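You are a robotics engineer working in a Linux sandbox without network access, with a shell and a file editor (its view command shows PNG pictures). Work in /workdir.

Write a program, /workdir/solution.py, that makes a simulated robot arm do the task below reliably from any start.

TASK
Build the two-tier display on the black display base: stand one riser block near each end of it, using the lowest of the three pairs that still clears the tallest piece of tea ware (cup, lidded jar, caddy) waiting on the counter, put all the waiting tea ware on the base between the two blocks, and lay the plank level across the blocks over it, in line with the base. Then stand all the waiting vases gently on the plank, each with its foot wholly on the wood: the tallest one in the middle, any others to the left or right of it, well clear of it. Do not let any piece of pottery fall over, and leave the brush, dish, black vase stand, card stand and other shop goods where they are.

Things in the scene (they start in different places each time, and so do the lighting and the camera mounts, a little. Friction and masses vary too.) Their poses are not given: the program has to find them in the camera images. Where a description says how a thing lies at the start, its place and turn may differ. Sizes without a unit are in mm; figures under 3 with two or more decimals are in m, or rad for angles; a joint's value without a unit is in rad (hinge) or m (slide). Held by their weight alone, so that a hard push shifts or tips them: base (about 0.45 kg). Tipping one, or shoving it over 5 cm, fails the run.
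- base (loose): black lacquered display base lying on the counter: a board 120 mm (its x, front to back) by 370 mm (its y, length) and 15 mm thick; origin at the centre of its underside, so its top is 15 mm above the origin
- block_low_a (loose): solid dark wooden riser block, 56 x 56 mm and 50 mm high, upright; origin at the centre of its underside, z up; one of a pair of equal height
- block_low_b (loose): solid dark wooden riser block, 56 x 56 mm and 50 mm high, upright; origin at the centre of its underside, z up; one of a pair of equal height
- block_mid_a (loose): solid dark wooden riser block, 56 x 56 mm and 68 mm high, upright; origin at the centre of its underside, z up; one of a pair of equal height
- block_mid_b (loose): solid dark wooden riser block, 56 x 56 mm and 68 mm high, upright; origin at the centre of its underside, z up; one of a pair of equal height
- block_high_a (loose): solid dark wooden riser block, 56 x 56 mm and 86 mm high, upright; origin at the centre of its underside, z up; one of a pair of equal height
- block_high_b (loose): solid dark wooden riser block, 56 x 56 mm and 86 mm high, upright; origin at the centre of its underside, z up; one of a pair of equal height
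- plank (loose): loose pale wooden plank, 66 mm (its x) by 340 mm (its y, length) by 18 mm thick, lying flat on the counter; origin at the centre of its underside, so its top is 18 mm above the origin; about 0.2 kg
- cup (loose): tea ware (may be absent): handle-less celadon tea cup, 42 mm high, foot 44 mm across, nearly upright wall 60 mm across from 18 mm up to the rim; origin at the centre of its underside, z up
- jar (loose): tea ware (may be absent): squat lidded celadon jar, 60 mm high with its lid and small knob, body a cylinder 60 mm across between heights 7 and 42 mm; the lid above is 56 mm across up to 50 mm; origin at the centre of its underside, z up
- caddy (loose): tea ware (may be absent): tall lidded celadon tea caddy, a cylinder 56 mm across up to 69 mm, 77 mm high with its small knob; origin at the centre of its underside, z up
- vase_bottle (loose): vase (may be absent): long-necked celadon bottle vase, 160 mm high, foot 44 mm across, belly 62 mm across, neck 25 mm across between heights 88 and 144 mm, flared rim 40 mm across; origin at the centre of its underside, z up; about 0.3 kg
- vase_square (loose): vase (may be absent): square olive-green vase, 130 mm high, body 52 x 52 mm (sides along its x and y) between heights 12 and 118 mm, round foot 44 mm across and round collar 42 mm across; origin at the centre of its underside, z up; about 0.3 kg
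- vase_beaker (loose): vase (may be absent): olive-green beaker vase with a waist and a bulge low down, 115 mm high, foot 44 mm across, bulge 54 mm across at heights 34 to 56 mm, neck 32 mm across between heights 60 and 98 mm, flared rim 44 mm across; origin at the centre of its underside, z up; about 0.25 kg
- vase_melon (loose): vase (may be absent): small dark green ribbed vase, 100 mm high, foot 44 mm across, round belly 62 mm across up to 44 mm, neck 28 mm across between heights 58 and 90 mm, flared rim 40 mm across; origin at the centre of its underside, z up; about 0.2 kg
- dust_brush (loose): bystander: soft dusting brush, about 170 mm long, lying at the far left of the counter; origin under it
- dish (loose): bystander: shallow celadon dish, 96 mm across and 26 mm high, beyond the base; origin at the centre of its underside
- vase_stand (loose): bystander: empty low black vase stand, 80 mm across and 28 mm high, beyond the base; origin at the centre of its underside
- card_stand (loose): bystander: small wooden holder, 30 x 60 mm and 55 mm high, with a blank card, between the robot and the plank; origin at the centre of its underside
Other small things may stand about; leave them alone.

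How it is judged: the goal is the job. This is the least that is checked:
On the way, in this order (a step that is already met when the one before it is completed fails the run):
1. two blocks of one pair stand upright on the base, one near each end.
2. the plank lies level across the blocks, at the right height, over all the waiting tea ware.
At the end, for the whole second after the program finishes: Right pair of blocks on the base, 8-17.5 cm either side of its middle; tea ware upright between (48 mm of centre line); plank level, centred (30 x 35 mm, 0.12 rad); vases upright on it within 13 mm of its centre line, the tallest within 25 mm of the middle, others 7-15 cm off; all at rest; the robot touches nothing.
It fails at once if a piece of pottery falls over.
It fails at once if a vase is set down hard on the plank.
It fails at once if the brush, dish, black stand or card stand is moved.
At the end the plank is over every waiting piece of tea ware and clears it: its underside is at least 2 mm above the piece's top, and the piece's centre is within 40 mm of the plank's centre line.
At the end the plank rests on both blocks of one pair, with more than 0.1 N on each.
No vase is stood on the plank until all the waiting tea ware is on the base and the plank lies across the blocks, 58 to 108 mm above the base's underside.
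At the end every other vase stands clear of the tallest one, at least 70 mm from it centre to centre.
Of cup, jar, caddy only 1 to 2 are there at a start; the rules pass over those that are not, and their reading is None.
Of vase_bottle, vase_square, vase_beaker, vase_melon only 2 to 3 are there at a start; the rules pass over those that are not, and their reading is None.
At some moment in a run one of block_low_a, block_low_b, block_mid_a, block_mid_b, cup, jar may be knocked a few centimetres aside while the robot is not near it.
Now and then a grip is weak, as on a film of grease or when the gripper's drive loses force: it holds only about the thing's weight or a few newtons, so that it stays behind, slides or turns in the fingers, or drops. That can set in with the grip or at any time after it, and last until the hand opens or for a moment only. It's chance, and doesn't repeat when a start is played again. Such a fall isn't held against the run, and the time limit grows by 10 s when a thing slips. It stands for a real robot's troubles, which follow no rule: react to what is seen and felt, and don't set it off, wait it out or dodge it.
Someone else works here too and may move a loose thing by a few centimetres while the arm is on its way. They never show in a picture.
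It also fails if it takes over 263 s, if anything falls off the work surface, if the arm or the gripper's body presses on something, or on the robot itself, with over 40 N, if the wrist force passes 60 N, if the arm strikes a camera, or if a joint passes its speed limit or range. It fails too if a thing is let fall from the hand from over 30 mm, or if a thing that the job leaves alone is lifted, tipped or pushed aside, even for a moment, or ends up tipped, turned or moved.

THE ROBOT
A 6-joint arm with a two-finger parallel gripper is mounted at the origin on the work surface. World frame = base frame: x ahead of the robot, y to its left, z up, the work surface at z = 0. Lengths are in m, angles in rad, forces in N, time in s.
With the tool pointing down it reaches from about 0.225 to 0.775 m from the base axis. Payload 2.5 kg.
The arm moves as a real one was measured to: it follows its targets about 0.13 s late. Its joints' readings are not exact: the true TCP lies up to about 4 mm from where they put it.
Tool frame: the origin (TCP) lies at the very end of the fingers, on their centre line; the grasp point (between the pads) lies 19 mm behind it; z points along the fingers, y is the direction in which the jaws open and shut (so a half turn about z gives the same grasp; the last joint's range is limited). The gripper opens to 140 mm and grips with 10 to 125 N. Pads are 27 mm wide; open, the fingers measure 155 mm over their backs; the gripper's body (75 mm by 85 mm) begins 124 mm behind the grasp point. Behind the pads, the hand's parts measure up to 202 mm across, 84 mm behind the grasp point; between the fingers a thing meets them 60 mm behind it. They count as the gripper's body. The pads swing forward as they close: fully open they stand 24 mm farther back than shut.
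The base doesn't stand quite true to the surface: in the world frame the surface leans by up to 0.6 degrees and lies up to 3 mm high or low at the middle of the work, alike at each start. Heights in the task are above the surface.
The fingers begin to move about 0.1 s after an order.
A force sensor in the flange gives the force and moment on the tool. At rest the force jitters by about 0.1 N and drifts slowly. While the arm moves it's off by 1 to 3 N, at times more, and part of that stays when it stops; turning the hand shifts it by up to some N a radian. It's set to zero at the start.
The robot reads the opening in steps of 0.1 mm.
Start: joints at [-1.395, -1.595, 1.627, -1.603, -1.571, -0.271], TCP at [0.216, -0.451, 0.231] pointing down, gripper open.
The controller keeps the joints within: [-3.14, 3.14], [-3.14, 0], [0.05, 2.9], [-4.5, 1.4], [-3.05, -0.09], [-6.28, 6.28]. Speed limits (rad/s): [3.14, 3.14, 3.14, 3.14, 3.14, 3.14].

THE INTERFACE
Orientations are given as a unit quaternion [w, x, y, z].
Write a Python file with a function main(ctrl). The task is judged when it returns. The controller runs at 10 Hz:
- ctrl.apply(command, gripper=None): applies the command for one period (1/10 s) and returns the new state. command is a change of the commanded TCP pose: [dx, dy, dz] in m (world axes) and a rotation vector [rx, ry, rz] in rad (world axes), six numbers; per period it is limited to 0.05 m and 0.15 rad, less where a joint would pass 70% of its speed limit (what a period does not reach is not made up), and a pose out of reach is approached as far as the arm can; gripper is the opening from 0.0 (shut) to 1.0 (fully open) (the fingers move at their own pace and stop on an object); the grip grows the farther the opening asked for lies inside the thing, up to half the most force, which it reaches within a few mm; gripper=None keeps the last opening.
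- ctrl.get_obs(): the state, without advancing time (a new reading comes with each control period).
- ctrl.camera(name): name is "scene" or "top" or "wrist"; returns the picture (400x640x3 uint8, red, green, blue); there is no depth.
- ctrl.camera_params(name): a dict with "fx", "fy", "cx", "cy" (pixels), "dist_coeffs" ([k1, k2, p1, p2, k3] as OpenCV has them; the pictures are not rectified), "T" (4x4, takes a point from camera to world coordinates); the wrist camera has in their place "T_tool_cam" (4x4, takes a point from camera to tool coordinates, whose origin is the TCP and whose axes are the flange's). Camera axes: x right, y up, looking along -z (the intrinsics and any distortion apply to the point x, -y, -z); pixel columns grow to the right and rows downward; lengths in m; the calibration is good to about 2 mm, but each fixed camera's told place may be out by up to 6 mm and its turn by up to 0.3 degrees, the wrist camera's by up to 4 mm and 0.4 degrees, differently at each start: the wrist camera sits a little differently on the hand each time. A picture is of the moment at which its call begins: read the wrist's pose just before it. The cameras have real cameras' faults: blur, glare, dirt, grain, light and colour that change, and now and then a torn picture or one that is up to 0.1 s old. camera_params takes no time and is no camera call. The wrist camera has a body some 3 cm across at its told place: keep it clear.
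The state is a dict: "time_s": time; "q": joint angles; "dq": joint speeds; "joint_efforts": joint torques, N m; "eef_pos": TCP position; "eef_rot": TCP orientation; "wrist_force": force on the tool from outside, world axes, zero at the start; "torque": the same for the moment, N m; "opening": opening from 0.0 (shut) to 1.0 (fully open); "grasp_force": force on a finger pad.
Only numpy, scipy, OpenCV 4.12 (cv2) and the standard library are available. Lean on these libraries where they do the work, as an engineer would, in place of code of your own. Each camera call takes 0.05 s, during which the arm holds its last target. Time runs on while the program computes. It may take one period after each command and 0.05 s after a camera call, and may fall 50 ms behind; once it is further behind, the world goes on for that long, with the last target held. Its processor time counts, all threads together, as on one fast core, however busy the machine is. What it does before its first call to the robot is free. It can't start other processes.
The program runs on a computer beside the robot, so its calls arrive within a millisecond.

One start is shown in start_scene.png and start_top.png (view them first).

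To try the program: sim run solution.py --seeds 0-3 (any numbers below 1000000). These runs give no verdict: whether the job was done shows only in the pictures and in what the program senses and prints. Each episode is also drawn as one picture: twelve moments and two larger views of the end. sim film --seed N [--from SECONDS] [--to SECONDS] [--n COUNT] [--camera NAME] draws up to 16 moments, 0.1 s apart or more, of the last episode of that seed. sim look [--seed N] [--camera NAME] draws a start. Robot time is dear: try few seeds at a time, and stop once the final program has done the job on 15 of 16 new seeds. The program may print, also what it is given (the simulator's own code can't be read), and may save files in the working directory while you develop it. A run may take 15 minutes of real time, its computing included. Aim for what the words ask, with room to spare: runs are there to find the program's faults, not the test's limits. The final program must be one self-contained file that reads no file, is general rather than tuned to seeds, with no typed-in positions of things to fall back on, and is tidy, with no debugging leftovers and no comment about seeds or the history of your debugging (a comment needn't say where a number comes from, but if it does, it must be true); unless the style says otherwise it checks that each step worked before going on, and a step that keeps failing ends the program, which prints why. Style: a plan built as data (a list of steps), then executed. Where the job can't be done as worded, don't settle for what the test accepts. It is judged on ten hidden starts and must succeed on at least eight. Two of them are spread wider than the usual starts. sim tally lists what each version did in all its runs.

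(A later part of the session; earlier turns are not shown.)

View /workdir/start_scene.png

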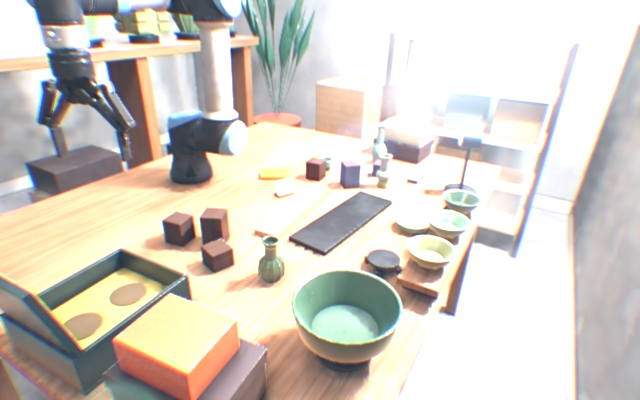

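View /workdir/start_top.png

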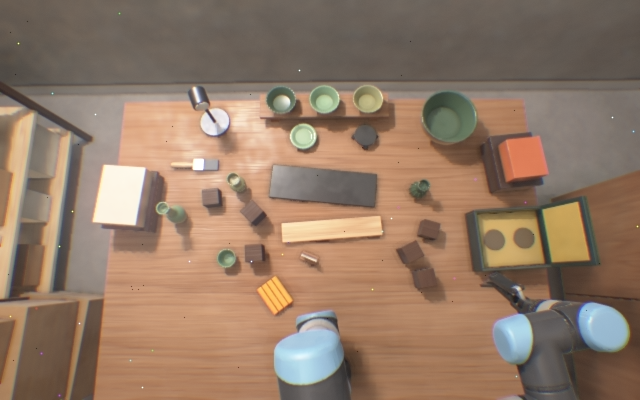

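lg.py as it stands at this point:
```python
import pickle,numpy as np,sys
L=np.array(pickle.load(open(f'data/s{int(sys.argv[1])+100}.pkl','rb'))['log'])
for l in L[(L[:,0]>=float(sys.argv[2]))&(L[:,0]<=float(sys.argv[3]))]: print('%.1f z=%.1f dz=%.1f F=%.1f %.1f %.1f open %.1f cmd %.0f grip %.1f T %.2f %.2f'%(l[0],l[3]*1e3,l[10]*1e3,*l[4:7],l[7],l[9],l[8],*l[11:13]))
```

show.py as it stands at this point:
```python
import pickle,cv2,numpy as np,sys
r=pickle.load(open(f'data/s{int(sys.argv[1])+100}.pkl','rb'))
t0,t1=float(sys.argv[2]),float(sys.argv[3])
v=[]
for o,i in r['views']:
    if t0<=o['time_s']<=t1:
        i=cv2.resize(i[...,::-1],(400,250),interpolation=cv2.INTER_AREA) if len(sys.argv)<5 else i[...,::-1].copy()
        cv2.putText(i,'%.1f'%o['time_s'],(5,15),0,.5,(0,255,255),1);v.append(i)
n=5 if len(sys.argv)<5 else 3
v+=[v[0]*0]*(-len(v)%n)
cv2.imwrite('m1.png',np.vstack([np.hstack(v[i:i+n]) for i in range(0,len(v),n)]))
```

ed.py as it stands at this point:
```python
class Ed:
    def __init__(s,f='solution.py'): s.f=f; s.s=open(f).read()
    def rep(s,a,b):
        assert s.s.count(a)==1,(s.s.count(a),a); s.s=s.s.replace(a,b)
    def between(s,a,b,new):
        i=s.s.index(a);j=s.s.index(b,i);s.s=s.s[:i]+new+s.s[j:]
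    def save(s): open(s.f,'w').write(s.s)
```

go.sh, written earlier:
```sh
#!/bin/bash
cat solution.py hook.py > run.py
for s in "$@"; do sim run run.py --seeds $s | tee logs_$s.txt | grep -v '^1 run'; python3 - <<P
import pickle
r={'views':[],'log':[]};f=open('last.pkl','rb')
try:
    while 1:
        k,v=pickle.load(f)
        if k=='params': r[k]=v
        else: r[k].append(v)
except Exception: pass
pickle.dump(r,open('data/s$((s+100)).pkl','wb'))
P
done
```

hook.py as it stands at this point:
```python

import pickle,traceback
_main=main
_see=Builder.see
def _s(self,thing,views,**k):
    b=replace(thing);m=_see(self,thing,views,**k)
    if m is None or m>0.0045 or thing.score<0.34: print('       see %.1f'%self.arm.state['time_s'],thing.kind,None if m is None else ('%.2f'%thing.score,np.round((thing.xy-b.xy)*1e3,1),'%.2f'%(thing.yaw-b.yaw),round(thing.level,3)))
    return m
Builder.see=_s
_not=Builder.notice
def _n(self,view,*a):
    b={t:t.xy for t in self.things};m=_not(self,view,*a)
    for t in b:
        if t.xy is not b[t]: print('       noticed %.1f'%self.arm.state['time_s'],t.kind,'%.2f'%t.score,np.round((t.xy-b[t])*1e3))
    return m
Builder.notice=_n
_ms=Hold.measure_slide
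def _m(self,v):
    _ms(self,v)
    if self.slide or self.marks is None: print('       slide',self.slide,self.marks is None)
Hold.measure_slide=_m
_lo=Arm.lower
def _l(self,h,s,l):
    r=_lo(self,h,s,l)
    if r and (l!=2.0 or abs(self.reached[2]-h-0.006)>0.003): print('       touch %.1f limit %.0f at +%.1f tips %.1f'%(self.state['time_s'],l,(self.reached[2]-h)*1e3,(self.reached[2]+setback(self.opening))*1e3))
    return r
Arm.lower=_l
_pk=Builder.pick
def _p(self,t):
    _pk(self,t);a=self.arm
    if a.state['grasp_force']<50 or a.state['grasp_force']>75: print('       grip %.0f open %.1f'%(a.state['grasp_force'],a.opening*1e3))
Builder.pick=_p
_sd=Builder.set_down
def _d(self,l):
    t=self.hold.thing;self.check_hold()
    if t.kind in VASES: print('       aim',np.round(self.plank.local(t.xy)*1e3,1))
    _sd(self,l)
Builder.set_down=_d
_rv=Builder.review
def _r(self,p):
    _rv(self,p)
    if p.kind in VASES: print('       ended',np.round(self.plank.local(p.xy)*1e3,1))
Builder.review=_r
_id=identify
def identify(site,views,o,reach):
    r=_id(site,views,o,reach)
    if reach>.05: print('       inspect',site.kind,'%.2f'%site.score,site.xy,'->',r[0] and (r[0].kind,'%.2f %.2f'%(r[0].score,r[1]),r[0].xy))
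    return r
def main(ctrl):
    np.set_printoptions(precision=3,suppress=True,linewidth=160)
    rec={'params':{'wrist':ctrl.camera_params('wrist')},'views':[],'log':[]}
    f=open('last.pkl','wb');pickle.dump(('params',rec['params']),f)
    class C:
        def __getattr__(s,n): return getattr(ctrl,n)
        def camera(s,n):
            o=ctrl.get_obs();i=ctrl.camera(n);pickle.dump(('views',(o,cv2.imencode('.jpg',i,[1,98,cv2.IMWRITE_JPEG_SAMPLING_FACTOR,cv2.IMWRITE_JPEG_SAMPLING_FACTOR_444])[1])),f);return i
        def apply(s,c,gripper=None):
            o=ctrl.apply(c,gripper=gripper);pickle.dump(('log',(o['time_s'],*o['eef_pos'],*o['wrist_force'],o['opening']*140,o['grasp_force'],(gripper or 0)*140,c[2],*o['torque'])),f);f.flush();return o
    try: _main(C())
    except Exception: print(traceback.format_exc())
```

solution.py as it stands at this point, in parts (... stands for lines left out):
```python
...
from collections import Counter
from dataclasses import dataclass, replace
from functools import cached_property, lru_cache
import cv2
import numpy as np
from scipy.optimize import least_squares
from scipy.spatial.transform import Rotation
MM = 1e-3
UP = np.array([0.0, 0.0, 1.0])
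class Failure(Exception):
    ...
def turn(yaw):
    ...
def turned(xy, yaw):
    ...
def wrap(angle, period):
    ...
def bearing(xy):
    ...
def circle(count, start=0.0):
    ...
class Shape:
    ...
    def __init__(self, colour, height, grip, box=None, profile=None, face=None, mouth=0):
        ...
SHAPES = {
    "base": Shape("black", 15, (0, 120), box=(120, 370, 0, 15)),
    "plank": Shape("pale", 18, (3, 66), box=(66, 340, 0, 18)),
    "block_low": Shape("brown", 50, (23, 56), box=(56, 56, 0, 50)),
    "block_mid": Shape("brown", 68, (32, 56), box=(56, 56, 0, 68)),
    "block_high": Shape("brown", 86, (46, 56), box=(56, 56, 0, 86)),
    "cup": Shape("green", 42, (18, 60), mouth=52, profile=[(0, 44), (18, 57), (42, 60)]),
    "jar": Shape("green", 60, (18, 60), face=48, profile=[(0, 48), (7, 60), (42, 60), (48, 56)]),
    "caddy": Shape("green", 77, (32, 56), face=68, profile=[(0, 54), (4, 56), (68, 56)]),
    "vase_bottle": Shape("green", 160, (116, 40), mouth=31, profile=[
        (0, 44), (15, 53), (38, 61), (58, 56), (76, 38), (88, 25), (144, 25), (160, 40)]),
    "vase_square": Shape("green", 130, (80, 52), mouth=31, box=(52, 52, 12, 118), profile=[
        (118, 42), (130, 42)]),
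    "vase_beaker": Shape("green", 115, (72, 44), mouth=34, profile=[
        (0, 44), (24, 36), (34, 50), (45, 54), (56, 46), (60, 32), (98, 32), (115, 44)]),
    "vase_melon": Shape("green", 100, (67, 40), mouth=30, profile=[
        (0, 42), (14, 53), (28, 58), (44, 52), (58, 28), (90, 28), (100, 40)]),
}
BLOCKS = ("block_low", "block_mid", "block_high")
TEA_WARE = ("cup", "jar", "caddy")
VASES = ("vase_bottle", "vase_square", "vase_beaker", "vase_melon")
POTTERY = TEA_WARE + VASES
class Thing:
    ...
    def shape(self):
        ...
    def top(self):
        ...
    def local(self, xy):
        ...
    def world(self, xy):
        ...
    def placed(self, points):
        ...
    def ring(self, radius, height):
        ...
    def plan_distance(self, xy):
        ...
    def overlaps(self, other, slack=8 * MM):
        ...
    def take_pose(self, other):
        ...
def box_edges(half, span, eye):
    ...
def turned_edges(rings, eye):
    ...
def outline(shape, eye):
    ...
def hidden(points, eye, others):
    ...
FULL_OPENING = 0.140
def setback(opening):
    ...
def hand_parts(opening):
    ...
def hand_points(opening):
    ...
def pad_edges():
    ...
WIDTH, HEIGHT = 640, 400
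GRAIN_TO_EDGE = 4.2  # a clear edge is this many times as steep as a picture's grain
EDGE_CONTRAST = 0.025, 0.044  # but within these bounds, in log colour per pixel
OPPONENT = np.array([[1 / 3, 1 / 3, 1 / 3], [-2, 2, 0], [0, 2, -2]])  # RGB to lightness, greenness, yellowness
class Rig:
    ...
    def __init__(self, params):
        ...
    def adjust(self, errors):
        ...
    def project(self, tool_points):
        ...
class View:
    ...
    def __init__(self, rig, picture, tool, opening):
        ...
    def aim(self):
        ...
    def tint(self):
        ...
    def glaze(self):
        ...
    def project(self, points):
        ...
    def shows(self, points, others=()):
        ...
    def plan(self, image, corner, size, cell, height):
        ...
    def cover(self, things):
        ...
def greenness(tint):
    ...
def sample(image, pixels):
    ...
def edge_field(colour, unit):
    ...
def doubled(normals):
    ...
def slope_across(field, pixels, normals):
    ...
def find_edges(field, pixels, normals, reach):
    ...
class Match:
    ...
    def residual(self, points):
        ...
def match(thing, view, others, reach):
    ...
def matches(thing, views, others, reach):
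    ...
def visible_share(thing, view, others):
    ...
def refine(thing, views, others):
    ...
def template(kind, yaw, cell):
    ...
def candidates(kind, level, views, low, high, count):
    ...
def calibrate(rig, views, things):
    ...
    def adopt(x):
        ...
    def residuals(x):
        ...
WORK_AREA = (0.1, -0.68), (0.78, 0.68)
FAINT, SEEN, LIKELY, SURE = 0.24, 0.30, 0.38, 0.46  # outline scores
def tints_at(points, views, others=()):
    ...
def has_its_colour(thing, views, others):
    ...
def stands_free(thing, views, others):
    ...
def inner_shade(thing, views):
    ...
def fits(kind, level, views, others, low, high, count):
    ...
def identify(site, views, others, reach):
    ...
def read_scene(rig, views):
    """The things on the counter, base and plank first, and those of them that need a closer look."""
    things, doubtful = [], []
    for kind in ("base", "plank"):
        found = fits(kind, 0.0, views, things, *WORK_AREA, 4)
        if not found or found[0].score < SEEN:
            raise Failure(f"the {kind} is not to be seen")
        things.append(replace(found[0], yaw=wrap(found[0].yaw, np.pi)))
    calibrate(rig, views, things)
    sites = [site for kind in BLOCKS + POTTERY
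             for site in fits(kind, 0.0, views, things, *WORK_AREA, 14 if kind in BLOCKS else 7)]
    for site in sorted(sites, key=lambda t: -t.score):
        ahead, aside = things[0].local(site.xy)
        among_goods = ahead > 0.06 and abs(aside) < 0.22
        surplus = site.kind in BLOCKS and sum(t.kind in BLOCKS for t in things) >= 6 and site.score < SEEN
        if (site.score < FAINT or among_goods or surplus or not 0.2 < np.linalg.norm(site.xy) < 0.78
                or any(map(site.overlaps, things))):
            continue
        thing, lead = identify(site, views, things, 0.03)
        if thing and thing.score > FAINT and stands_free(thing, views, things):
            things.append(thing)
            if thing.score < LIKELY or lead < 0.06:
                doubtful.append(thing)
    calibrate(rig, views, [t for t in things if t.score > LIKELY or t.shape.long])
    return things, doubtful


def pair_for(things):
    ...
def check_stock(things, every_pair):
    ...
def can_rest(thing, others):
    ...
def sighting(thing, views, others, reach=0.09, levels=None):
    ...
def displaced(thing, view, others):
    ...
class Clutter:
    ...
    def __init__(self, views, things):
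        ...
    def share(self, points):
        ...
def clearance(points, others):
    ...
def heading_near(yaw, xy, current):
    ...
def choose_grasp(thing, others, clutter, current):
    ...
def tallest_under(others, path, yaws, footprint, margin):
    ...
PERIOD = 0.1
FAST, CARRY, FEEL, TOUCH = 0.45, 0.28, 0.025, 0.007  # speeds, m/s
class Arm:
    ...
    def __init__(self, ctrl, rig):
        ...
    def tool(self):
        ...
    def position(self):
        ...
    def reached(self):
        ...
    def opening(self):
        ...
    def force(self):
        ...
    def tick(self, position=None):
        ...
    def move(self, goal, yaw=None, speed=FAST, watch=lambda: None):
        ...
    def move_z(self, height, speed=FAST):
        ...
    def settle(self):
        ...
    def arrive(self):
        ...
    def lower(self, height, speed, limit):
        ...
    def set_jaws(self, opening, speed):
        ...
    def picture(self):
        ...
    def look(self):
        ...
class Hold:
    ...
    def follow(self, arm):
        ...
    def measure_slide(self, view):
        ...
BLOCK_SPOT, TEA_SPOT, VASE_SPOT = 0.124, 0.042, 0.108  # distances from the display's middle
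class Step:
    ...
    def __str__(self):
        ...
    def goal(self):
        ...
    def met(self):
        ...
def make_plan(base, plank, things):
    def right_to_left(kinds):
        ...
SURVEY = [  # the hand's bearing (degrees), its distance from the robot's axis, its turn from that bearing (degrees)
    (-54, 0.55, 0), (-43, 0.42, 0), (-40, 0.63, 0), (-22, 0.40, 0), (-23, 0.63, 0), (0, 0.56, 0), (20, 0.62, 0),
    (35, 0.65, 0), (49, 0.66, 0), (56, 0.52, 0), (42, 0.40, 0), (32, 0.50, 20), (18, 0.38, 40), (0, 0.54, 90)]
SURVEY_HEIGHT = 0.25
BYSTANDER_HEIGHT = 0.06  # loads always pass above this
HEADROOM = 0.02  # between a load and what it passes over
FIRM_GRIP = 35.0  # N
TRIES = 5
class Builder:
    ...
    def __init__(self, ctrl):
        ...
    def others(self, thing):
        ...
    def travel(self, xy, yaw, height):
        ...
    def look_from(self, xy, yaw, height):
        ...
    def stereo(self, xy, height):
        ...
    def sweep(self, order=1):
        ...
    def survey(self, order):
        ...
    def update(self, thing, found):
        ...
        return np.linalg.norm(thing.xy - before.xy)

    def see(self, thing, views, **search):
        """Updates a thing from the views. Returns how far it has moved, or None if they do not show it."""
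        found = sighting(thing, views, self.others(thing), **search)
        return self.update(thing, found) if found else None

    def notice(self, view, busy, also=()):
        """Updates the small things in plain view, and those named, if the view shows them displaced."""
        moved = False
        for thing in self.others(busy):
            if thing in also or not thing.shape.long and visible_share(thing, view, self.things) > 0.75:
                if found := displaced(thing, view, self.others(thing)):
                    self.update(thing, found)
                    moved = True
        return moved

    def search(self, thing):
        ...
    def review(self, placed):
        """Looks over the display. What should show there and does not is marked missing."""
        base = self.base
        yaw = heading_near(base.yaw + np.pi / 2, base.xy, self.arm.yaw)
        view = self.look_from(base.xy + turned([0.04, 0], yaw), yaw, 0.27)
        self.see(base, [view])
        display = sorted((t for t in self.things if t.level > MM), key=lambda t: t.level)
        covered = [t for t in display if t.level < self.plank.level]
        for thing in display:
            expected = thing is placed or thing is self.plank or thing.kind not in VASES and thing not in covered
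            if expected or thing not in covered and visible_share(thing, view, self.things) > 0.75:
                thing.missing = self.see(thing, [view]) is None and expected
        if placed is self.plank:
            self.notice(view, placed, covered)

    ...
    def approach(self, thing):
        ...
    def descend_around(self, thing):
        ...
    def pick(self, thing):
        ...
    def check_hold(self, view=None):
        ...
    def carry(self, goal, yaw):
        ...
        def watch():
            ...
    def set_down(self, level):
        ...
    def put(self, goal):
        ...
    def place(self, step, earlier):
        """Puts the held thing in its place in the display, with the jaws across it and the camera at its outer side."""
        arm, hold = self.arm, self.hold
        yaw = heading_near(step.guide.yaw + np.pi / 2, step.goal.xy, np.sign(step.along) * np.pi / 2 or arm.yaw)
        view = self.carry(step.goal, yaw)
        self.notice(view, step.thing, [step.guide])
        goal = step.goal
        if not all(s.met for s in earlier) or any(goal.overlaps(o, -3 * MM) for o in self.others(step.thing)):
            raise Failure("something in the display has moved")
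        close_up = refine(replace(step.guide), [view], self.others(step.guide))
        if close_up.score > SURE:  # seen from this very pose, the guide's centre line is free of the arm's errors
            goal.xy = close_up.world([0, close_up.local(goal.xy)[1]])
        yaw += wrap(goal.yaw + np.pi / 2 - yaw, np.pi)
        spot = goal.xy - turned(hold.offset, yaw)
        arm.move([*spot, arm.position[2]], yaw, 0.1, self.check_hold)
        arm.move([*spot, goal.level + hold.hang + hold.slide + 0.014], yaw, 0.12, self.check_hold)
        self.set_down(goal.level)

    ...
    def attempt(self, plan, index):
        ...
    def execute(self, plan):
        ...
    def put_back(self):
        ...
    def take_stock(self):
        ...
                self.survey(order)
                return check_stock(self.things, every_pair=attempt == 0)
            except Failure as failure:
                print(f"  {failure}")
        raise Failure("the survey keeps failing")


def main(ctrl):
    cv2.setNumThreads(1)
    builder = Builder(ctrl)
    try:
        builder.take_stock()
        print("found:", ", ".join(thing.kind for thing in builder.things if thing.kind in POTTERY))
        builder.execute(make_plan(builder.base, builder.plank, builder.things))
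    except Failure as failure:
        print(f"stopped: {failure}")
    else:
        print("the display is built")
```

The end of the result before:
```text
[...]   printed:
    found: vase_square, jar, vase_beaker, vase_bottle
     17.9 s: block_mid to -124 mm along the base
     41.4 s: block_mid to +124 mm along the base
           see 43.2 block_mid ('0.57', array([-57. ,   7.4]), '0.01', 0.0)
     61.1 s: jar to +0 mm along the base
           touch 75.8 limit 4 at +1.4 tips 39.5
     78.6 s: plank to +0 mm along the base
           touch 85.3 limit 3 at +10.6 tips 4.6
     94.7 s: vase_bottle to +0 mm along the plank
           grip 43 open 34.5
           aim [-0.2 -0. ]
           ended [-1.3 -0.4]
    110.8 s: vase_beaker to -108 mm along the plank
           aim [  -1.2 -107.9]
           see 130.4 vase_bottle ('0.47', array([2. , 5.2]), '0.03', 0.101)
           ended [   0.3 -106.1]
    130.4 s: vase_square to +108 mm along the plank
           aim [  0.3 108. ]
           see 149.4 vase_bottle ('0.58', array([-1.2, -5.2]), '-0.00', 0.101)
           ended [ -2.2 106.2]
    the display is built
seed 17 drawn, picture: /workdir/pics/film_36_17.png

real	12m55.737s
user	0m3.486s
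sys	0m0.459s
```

```bash
cd /workdir; python3 lg.py 17 65 70 | awk 'NR%2==0'; python3 lg.py 17 74.5 76.5; python3 show.py 13 113.5 114 big; cp m1.png a.png; python3 show.py 15 65 68.5 big; cp m1.png b.png; python3 show.py 17 68 76 big; python3 -c "
import cv2,numpy as np
cv2.imwrite('m1.png',np.vstack([cv2.imread(f) for f in ('a.png','b.png','m1.png')]))"
```

View /workdir/m1.png

```text
65.1 z=69.2 dz=-2.0 F=0.0 -1.6 1.1 open 84.0 cmd 84 grip 0.0 T 0.01 -0.01
65.3 z=66.9 dz=0.0 F=-1.1 -0.7 0.3 open 84.0 cmd 84 grip 0.0 T 0.00 -0.05
65.5 z=64.8 dz=-2.5 F=-1.2 -1.0 1.4 open 84.0 cmd 84 grip 0.0 T -0.01 -0.04
65.7 z=60.0 dz=-2.5 F=-1.7 -1.8 1.0 open 84.0 cmd 84 grip 0.0 T 0.02 -0.05
65.9 z=54.9 dz=-2.5 F=-0.8 -1.5 1.0 open 84.0 cmd 84 grip 0.0 T 0.04 -0.03
66.1 z=49.9 dz=-2.5 F=-0.9 -0.7 0.9 open 84.0 cmd 84 grip 0.0 T 0.00 -0.06
66.3 z=45.0 dz=-2.5 F=-1.2 -1.3 1.4 open 84.0 cmd 84 grip 0.0 T 0.03 -0.04
66.5 z=40.0 dz=-2.5 F=0.4 -0.4 1.6 open 84.0 cmd 84 grip 0.0 T -0.05 0.01
66.7 z=35.0 dz=-2.5 F=-0.9 -0.3 1.7 open 84.0 cmd 84 grip 0.0 T -0.04 -0.02
66.9 z=29.9 dz=-2.5 F=-1.0 -0.4 1.3 open 84.0 cmd 84 grip 0.0 T -0.04 -0.01
67.1 z=25.0 dz=-2.5 F=-0.9 -1.7 0.8 open 84.0 cmd 84 grip 0.0 T 0.03 -0.02
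67.3 z=19.9 dz=-2.5 F=-1.3 -1.2 0.6 open 84.0 cmd 84 grip 0.0 T 0.03 -0.06
67.5 z=15.0 dz=-2.5 F=-1.1 -1.5 1.3 open 84.0 cmd 84 grip 0.0 T 0.00 -0.03
67.7 z=11.8 dz=0.0 F=-1.2 -1.4 1.2 open 84.0 cmd 84 grip 0.0 T 0.02 -0.03
67.9 z=11.6 dz=0.0 F=-0.9 -1.1 1.2 open 84.0 cmd 78 grip 0.0 T -0.01 -0.02
68.1 z=11.6 dz=0.0 F=-0.8 -1.2 1.2 open 71.5 cmd 65 grip 0.0 T 0.00 -0.01
68.3 z=11.7 dz=0.0 F=-0.8 -0.4 3.1 open 59.3 cmd 53 grip 12.9 T 0.09 0.01
68.5 z=12.1 dz=0.0 F=-0.7 -0.2 7.0 open 57.2 cmd 40 grip 63.2 T 0.17 -0.01
68.8 z=12.2 dz=0.9 F=-0.3 -0.8 3.0 open 57.2 cmd 40 grip 63.0 T -0.11 -0.21
69.0 z=14.5 dz=3.5 F=-0.2 -1.5 -1.4 open 57.2 cmd 40 grip 62.7 T 0.03 -0.03
69.2 z=20.9 dz=2.6 F=-0.4 -0.7 -1.0 open 57.2 cmd 40 grip 62.7 T 0.03 -0.05
69.4 z=24.9 dz=0.0 F=-0.7 -1.0 -0.6 open 57.2 cmd 40 grip 62.7 T 0.01 -0.03
69.6 z=25.8 dz=3.7 F=-1.4 -1.2 -1.6 open 57.2 cmd 40 grip 62.7 T 0.06 -0.06
69.8 z=38.0 dz=16.2 F=1.1 -1.2 -2.2 open 57.2 cmd 40 grip 62.7 T 0.04 -0.00
74.5 z=64.5 dz=-8.4 F=0.1 -3.1 -0.8 open 56.5 cmd 40 grip 69.6 T 0.09 -0.04
74.6 z=55.7 dz=-6.3 F=-0.1 -2.8 -1.4 open 56.5 cmd 40 grip 69.6 T 0.09 -0.09
74.7 z=48.9 dz=-3.9 F=1.4 -3.3 -1.5 open 56.5 cmd 40 grip 69.6 T 0.11 -0.02
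74.8 z=44.4 dz=-1.3 F=-0.3 -3.5 -0.8 open 56.5 cmd 40 grip 69.6 T 0.12 -0.07
74.9 z=42.2 dz=0.0 F=0.5 -3.2 -0.7 open 56.5 cmd 40 grip 69.6 T 0.11 -0.05
75.0 z=41.6 dz=0.0 F=-0.1 -2.9 -0.8 open 56.5 cmd 40 grip 69.6 T 0.10 -0.05
75.1 z=41.2 dz=-2.5 F=-0.4 -3.1 0.2 open 56.5 cmd 40 grip 69.6 T 0.11 -0.07
75.2 z=39.5 dz=-2.5 F=0.5 -2.7 -1.0 open 56.5 cmd 40 grip 69.6 T 0.12 -0.01
75.3 z=37.1 dz=-2.5 F=0.4 -3.1 -0.1 open 56.5 cmd 40 grip 69.6 T 0.10 -0.06
75.4 z=34.8 dz=-1.5 F=0.3 -2.3 -0.9 open 56.5 cmd 40 grip 69.6 T 0.11 -0.04
75.5 z=33.8 dz=0.0 F=-2.5 -2.5 12.3 open 56.5 cmd 40 grip 70.8 T 0.19 0.48
75.6 z=33.9 dz=1.4 F=-0.8 -2.9 9.2 open 56.5 cmd 40 grip 70.7 T 0.11 0.05
75.7 z=34.0 dz=0.0 F=0.3 -2.8 1.9 open 56.5 cmd 40 grip 70.0 T 0.05 -0.24
75.8 z=34.1 dz=0.0 F=-0.2 -2.8 1.1 open 56.5 cmd 40 grip 70.0 T 0.08 -0.23
75.9 z=34.1 dz=0.0 F=-0.1 -2.7 1.2 open 56.5 cmd 61 grip 70.0 T 0.04 -0.22
76.0 z=34.0 dz=0.0 F=-0.2 -3.1 0.9 open 61.4 cmd 66 grip 0.0 T 0.11 -0.04
76.1 z=34.0 dz=0.0 F=-0.2 -2.9 0.7 open 66.2 cmd 71 grip 0.0 T 0.12 -0.03
76.2 z=34.1 dz=0.0 F=-0.2 -2.9 0.8 open 71.1 cmd 76 grip 0.0 T 0.12 -0.05
76.3 z=34.0 dz=0.0 F=-0.1 -2.9 0.9 open 76.0 cmd 76 grip 0.0 T 0.11 -0.03
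76.4 z=34.1 dz=0.0 F=-0.2 -2.9 0.7 open 76.0 cmd 76 grip 0.0 T 0.13 -0.02
```

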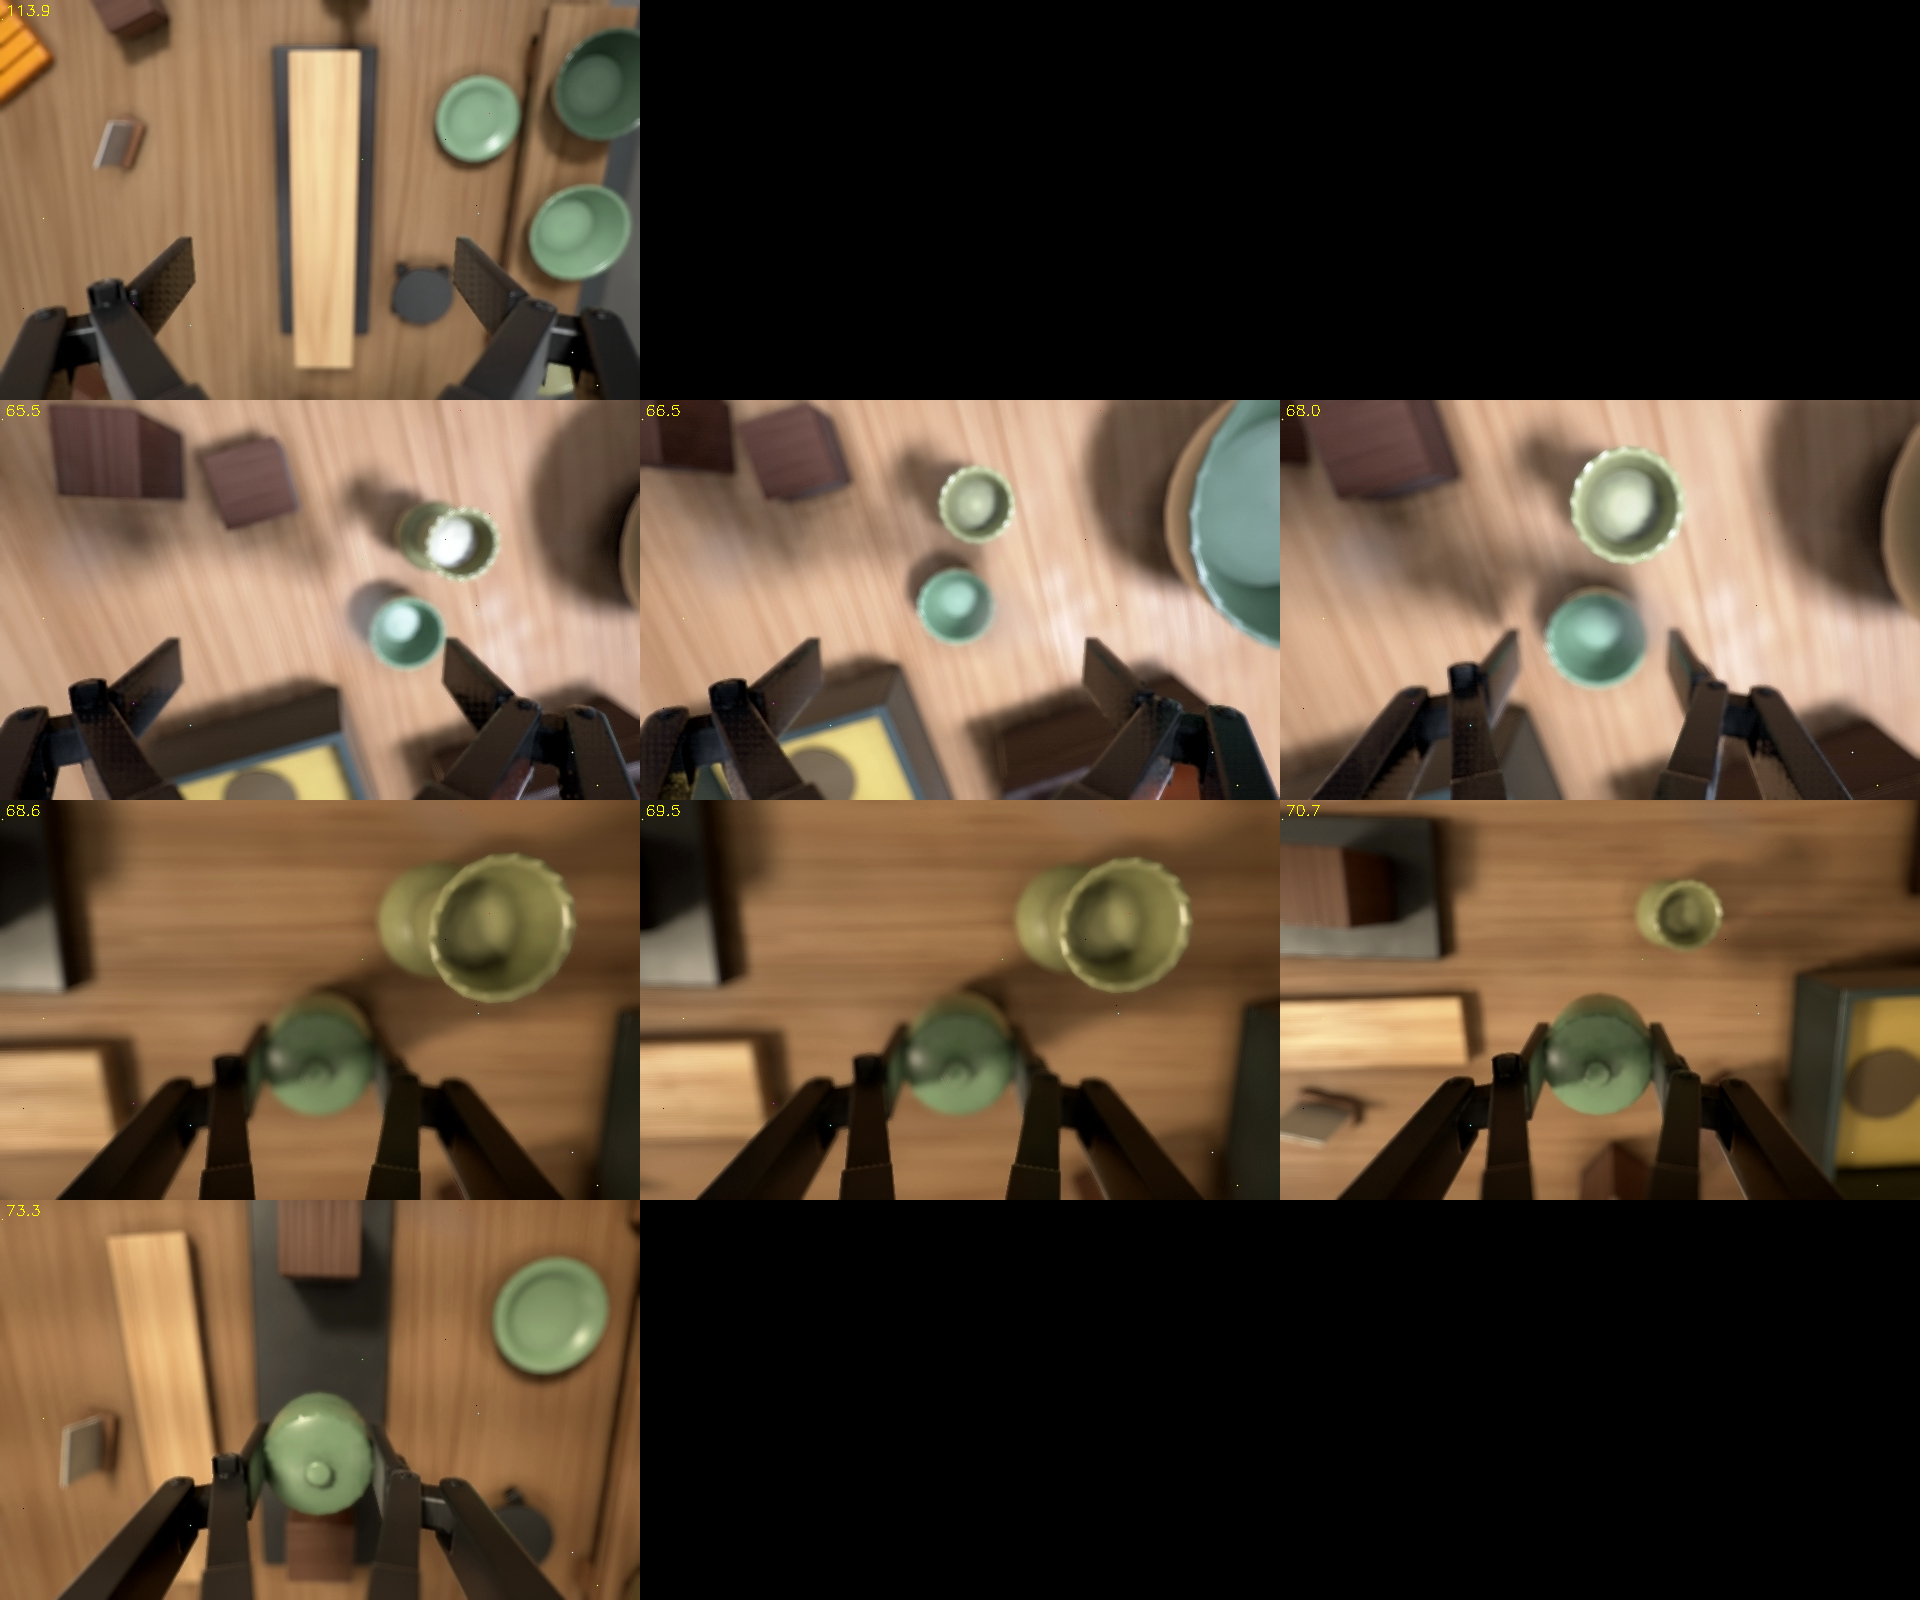

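```bash
cd /workdir; python3 - <<'E'
from ed import Ed
e=Ed()
e.rep("""        if placed is self.plank:
            self.notice(view, placed, covered)
""","""        for thing in covered if placed is self.plank else ():
            if found := displaced(thing, view, self.others(thing)):
                views = self.stereo(found.xy, 0.22)
                if refine(found, views, self.others(thing)).score > SURE:
                    self.update(thing, found)
""")
e.rep("mouth=52, ","")
e.rep(">= 6 and site.score < SEEN",">= 6 and site.score < LIKELY")
e.rep("def notice(self, view, busy, also=()):","def notice(self, view, busy, guide=None):")
e.rep("and those named, if","and the guide, if")
e.rep("if thing in also or","if thing is guide or")
e.rep("step.thing, [step.guide])","step.thing, step.guide)")
e.save()
e=Ed('hook.py')
e.rep("""            o=ctrl.apply(c,gripper=gripper);""","""            gripper=inject(gripper)
            o=ctrl.apply(c,gripper=gripper);""")
e.rep("def main(ctrl):","""FAULTS={};B=[];ST={'until':0}
_ini=Builder.__init__
def _i(self,c): _ini(self,c);B.append(self)
Builder.__init__=_i
def inject(g):
    b=B[0];h=b.hold;t=b.arm.state['time_s']
    if h and h.thing.kind in FAULTS:
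        mode=FAULTS[h.thing.kind][0];d=np.linalg.norm(b.arm.reached[:2]-h.origin.xy)
        if mode=='stay' and h.marks is not None or mode!='stay' and d>mode:
            FAULTS[h.thing.kind].pop(0)
            if not FAULTS[h.thing.kind]: del FAULTS[h.thing.kind]
            ST.update(until=t+(1.2 if mode=='stay' else .3),w=(h.thing.shape.grip_width+.001)/.14);print('   INJECT',h.thing.kind,mode,'%.1f'%t)
    return ST['w'] if t<ST['until'] else g
def main(ctrl):""")
e.save()
E
sed -i 's/^cat solution.py hook.py > run.py/cat solution.py hook.py > run.py; echo "FAULTS.update(${FAULTS:-{\\}})" >> run.py/' go.sh; head -3 go.sh
FAULTS="{'block_mid':['stay',0.12,0.2],'jar':[0.15],'plank':[0.05],'vase_square':['stay']}" ./go.sh 16;  FAULTS="{'block_high':[0.1],'cup':[0.2],'vase_beaker':[0.1]}" ./go.sh 6
```

```text
#!/bin/bash
cat solution.py hook.py > run.py; echo "FAULTS.update(${FAULTS:-{\}})" >> run.py
for s in "$@"; do sim run run.py --seeds $s | tee logs_$s.txt | grep -v '^1 run'; python3 - <<P
seed 16: ran (198.64 s, 6.79 s of it while the program computed)
  peaks (forces smoothed over 0.04 s; joint_speed as a share of its limit): {'wrist_N': 28.02, 'joint_speed': 0.54}; upsets: ['block_low_a was moved 20 mm at 10.2 s']
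  printed:
           inspect jar 0.34 [ 0.417 -0.554] -> ('jar', '0.30 0.04', array([ 0.417, -0.556]))
    found: jar, vase_melon, vase_square
     28.1 s: block_mid to -124 mm along the base
       INJECT block_mid stay 34.7
           slide 0.014 False
      block_mid slides in the fingers
           touch 36.6 limit 2 at +19.0 tips 46.2
     37.9 s: block_mid to -124 mm along the base
       INJECT block_mid 0.12 46.7
       INJECT block_mid 0.2 47.0
      block_mid slipped out of the hand
     47.5 s: block_mid to -124 mm along the base
           see 51.4 block_mid ('0.35', array([ 21.8, -80.6]), '0.33', 0.0)
     69.9 s: block_mid to +124 mm along the base
           see 88.2 block_mid ('0.38', array([ 2.3, 18.2]), '-0.00', 0.015)
     88.2 s: block_mid to -124 mm along the base
           see 90.8 block_mid ('0.34', array([ 1.4, -0.2]), '0.02', 0.015)
    106.3 s: jar to +0 mm along the base
       INJECT jar 0.15 116.6
      jar slipped out of the hand
    117.1 s: jar to +0 mm along the base
           see 121.3 jar ('0.65', array([-11.6,  34.1]), '-0.13', 0.018)
           see 137.5 block_mid ('0.38', array([ 0.7, 18.5]), '-0.00', 0.015)
    137.5 s: block_mid to -124 mm along the base
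           see 140.1 block_mid ('0.32', array([-0.9, -0.2]), '-0.01', 0.015)
           see 155.7 jar ('0.65', array([-0. ,  4.7]), '0.00', 0.015)
    155.7 s: plank to +0 mm along the base
           touch 162.2 limit 3 at +11.3 tips 5.3
       INJECT plank 0.05 166.2
      plank slipped out of the hand
    167.0 s: plank to +0 mm along the base
           see 171.1 plank ('0.64', array([-94.8,  -5.4]), '0.00', 0.0)
           touch 177.9 limit 5 at +9.3 tips 20.3
      the fingers met something beside plank
    178.7 s: plank to +0 mm along the base
           touch 184.1 limit 5 at +9.3 tips 20.3
      the fingers met something beside plank
    184.9 s: plank to +0 mm along the base
           noticed 186.5 jar 0.64 [11. -7.]
           touch 190.3 limit 5 at +9.3 tips 20.3
      the fingers met something beside plank
    191.1 s: plank to +0 mm along the base
           touch 196.5 limit 5 at +9.2 tips 20.2
      the fingers met something beside plank
    stopped: plank to +0 mm along the base keeps failing: the fingers met something beside plank
seed 16 drawn, picture: /workdir/pics/film_37_16.png
seed 6: ran (129.45 s, 8.5 s of it while the program computed)
  peaks (forces smoothed over 0.04 s; joint_speed as a share of its limit): {'wrist_N': 4.19, 'joint_speed': 0.46}; upsets: ['block_low_a knocked at 19.1 s']
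  printed:
    found: caddy, vase_beaker, vase_square, cup
     17.9 s: block_high to -124 mm along the base
           see 25.9 block_high ('0.26', array([-1.8, -1.8]), '0.01', 0.0)
           see 27.4 block_high ('0.27', array([ 0.4, -0.8]), '-0.05', 0.0)
       INJECT block_high 0.1 36.1
      block_high slipped out of the hand
     36.6 s: block_high to -124 mm along the base
           see 40.0 block_high None
           see 58.6 block_high None
      block_high is not to be found standing anywhere
     58.6 s: block_high to -124 mm along the base
           see 63.1 block_high None
           see 81.5 block_high None
      block_high is not to be found standing anywhere
     81.5 s: block_high to -124 mm along the base
           see 86.0 block_high None
           see 104.6 block_high None
      block_high is not to be found standing anywhere
    104.6 s: block_high to -124 mm along the base
           see 109.1 block_high None
           see 127.6 block_high None
      block_high is not to be found standing anywhere
    stopped: block_high to -124 mm along the base keeps failing: block_high is not to be found standing anywhere
seed 6 drawn, picture: /workdir/pics/film_38_6.png
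```

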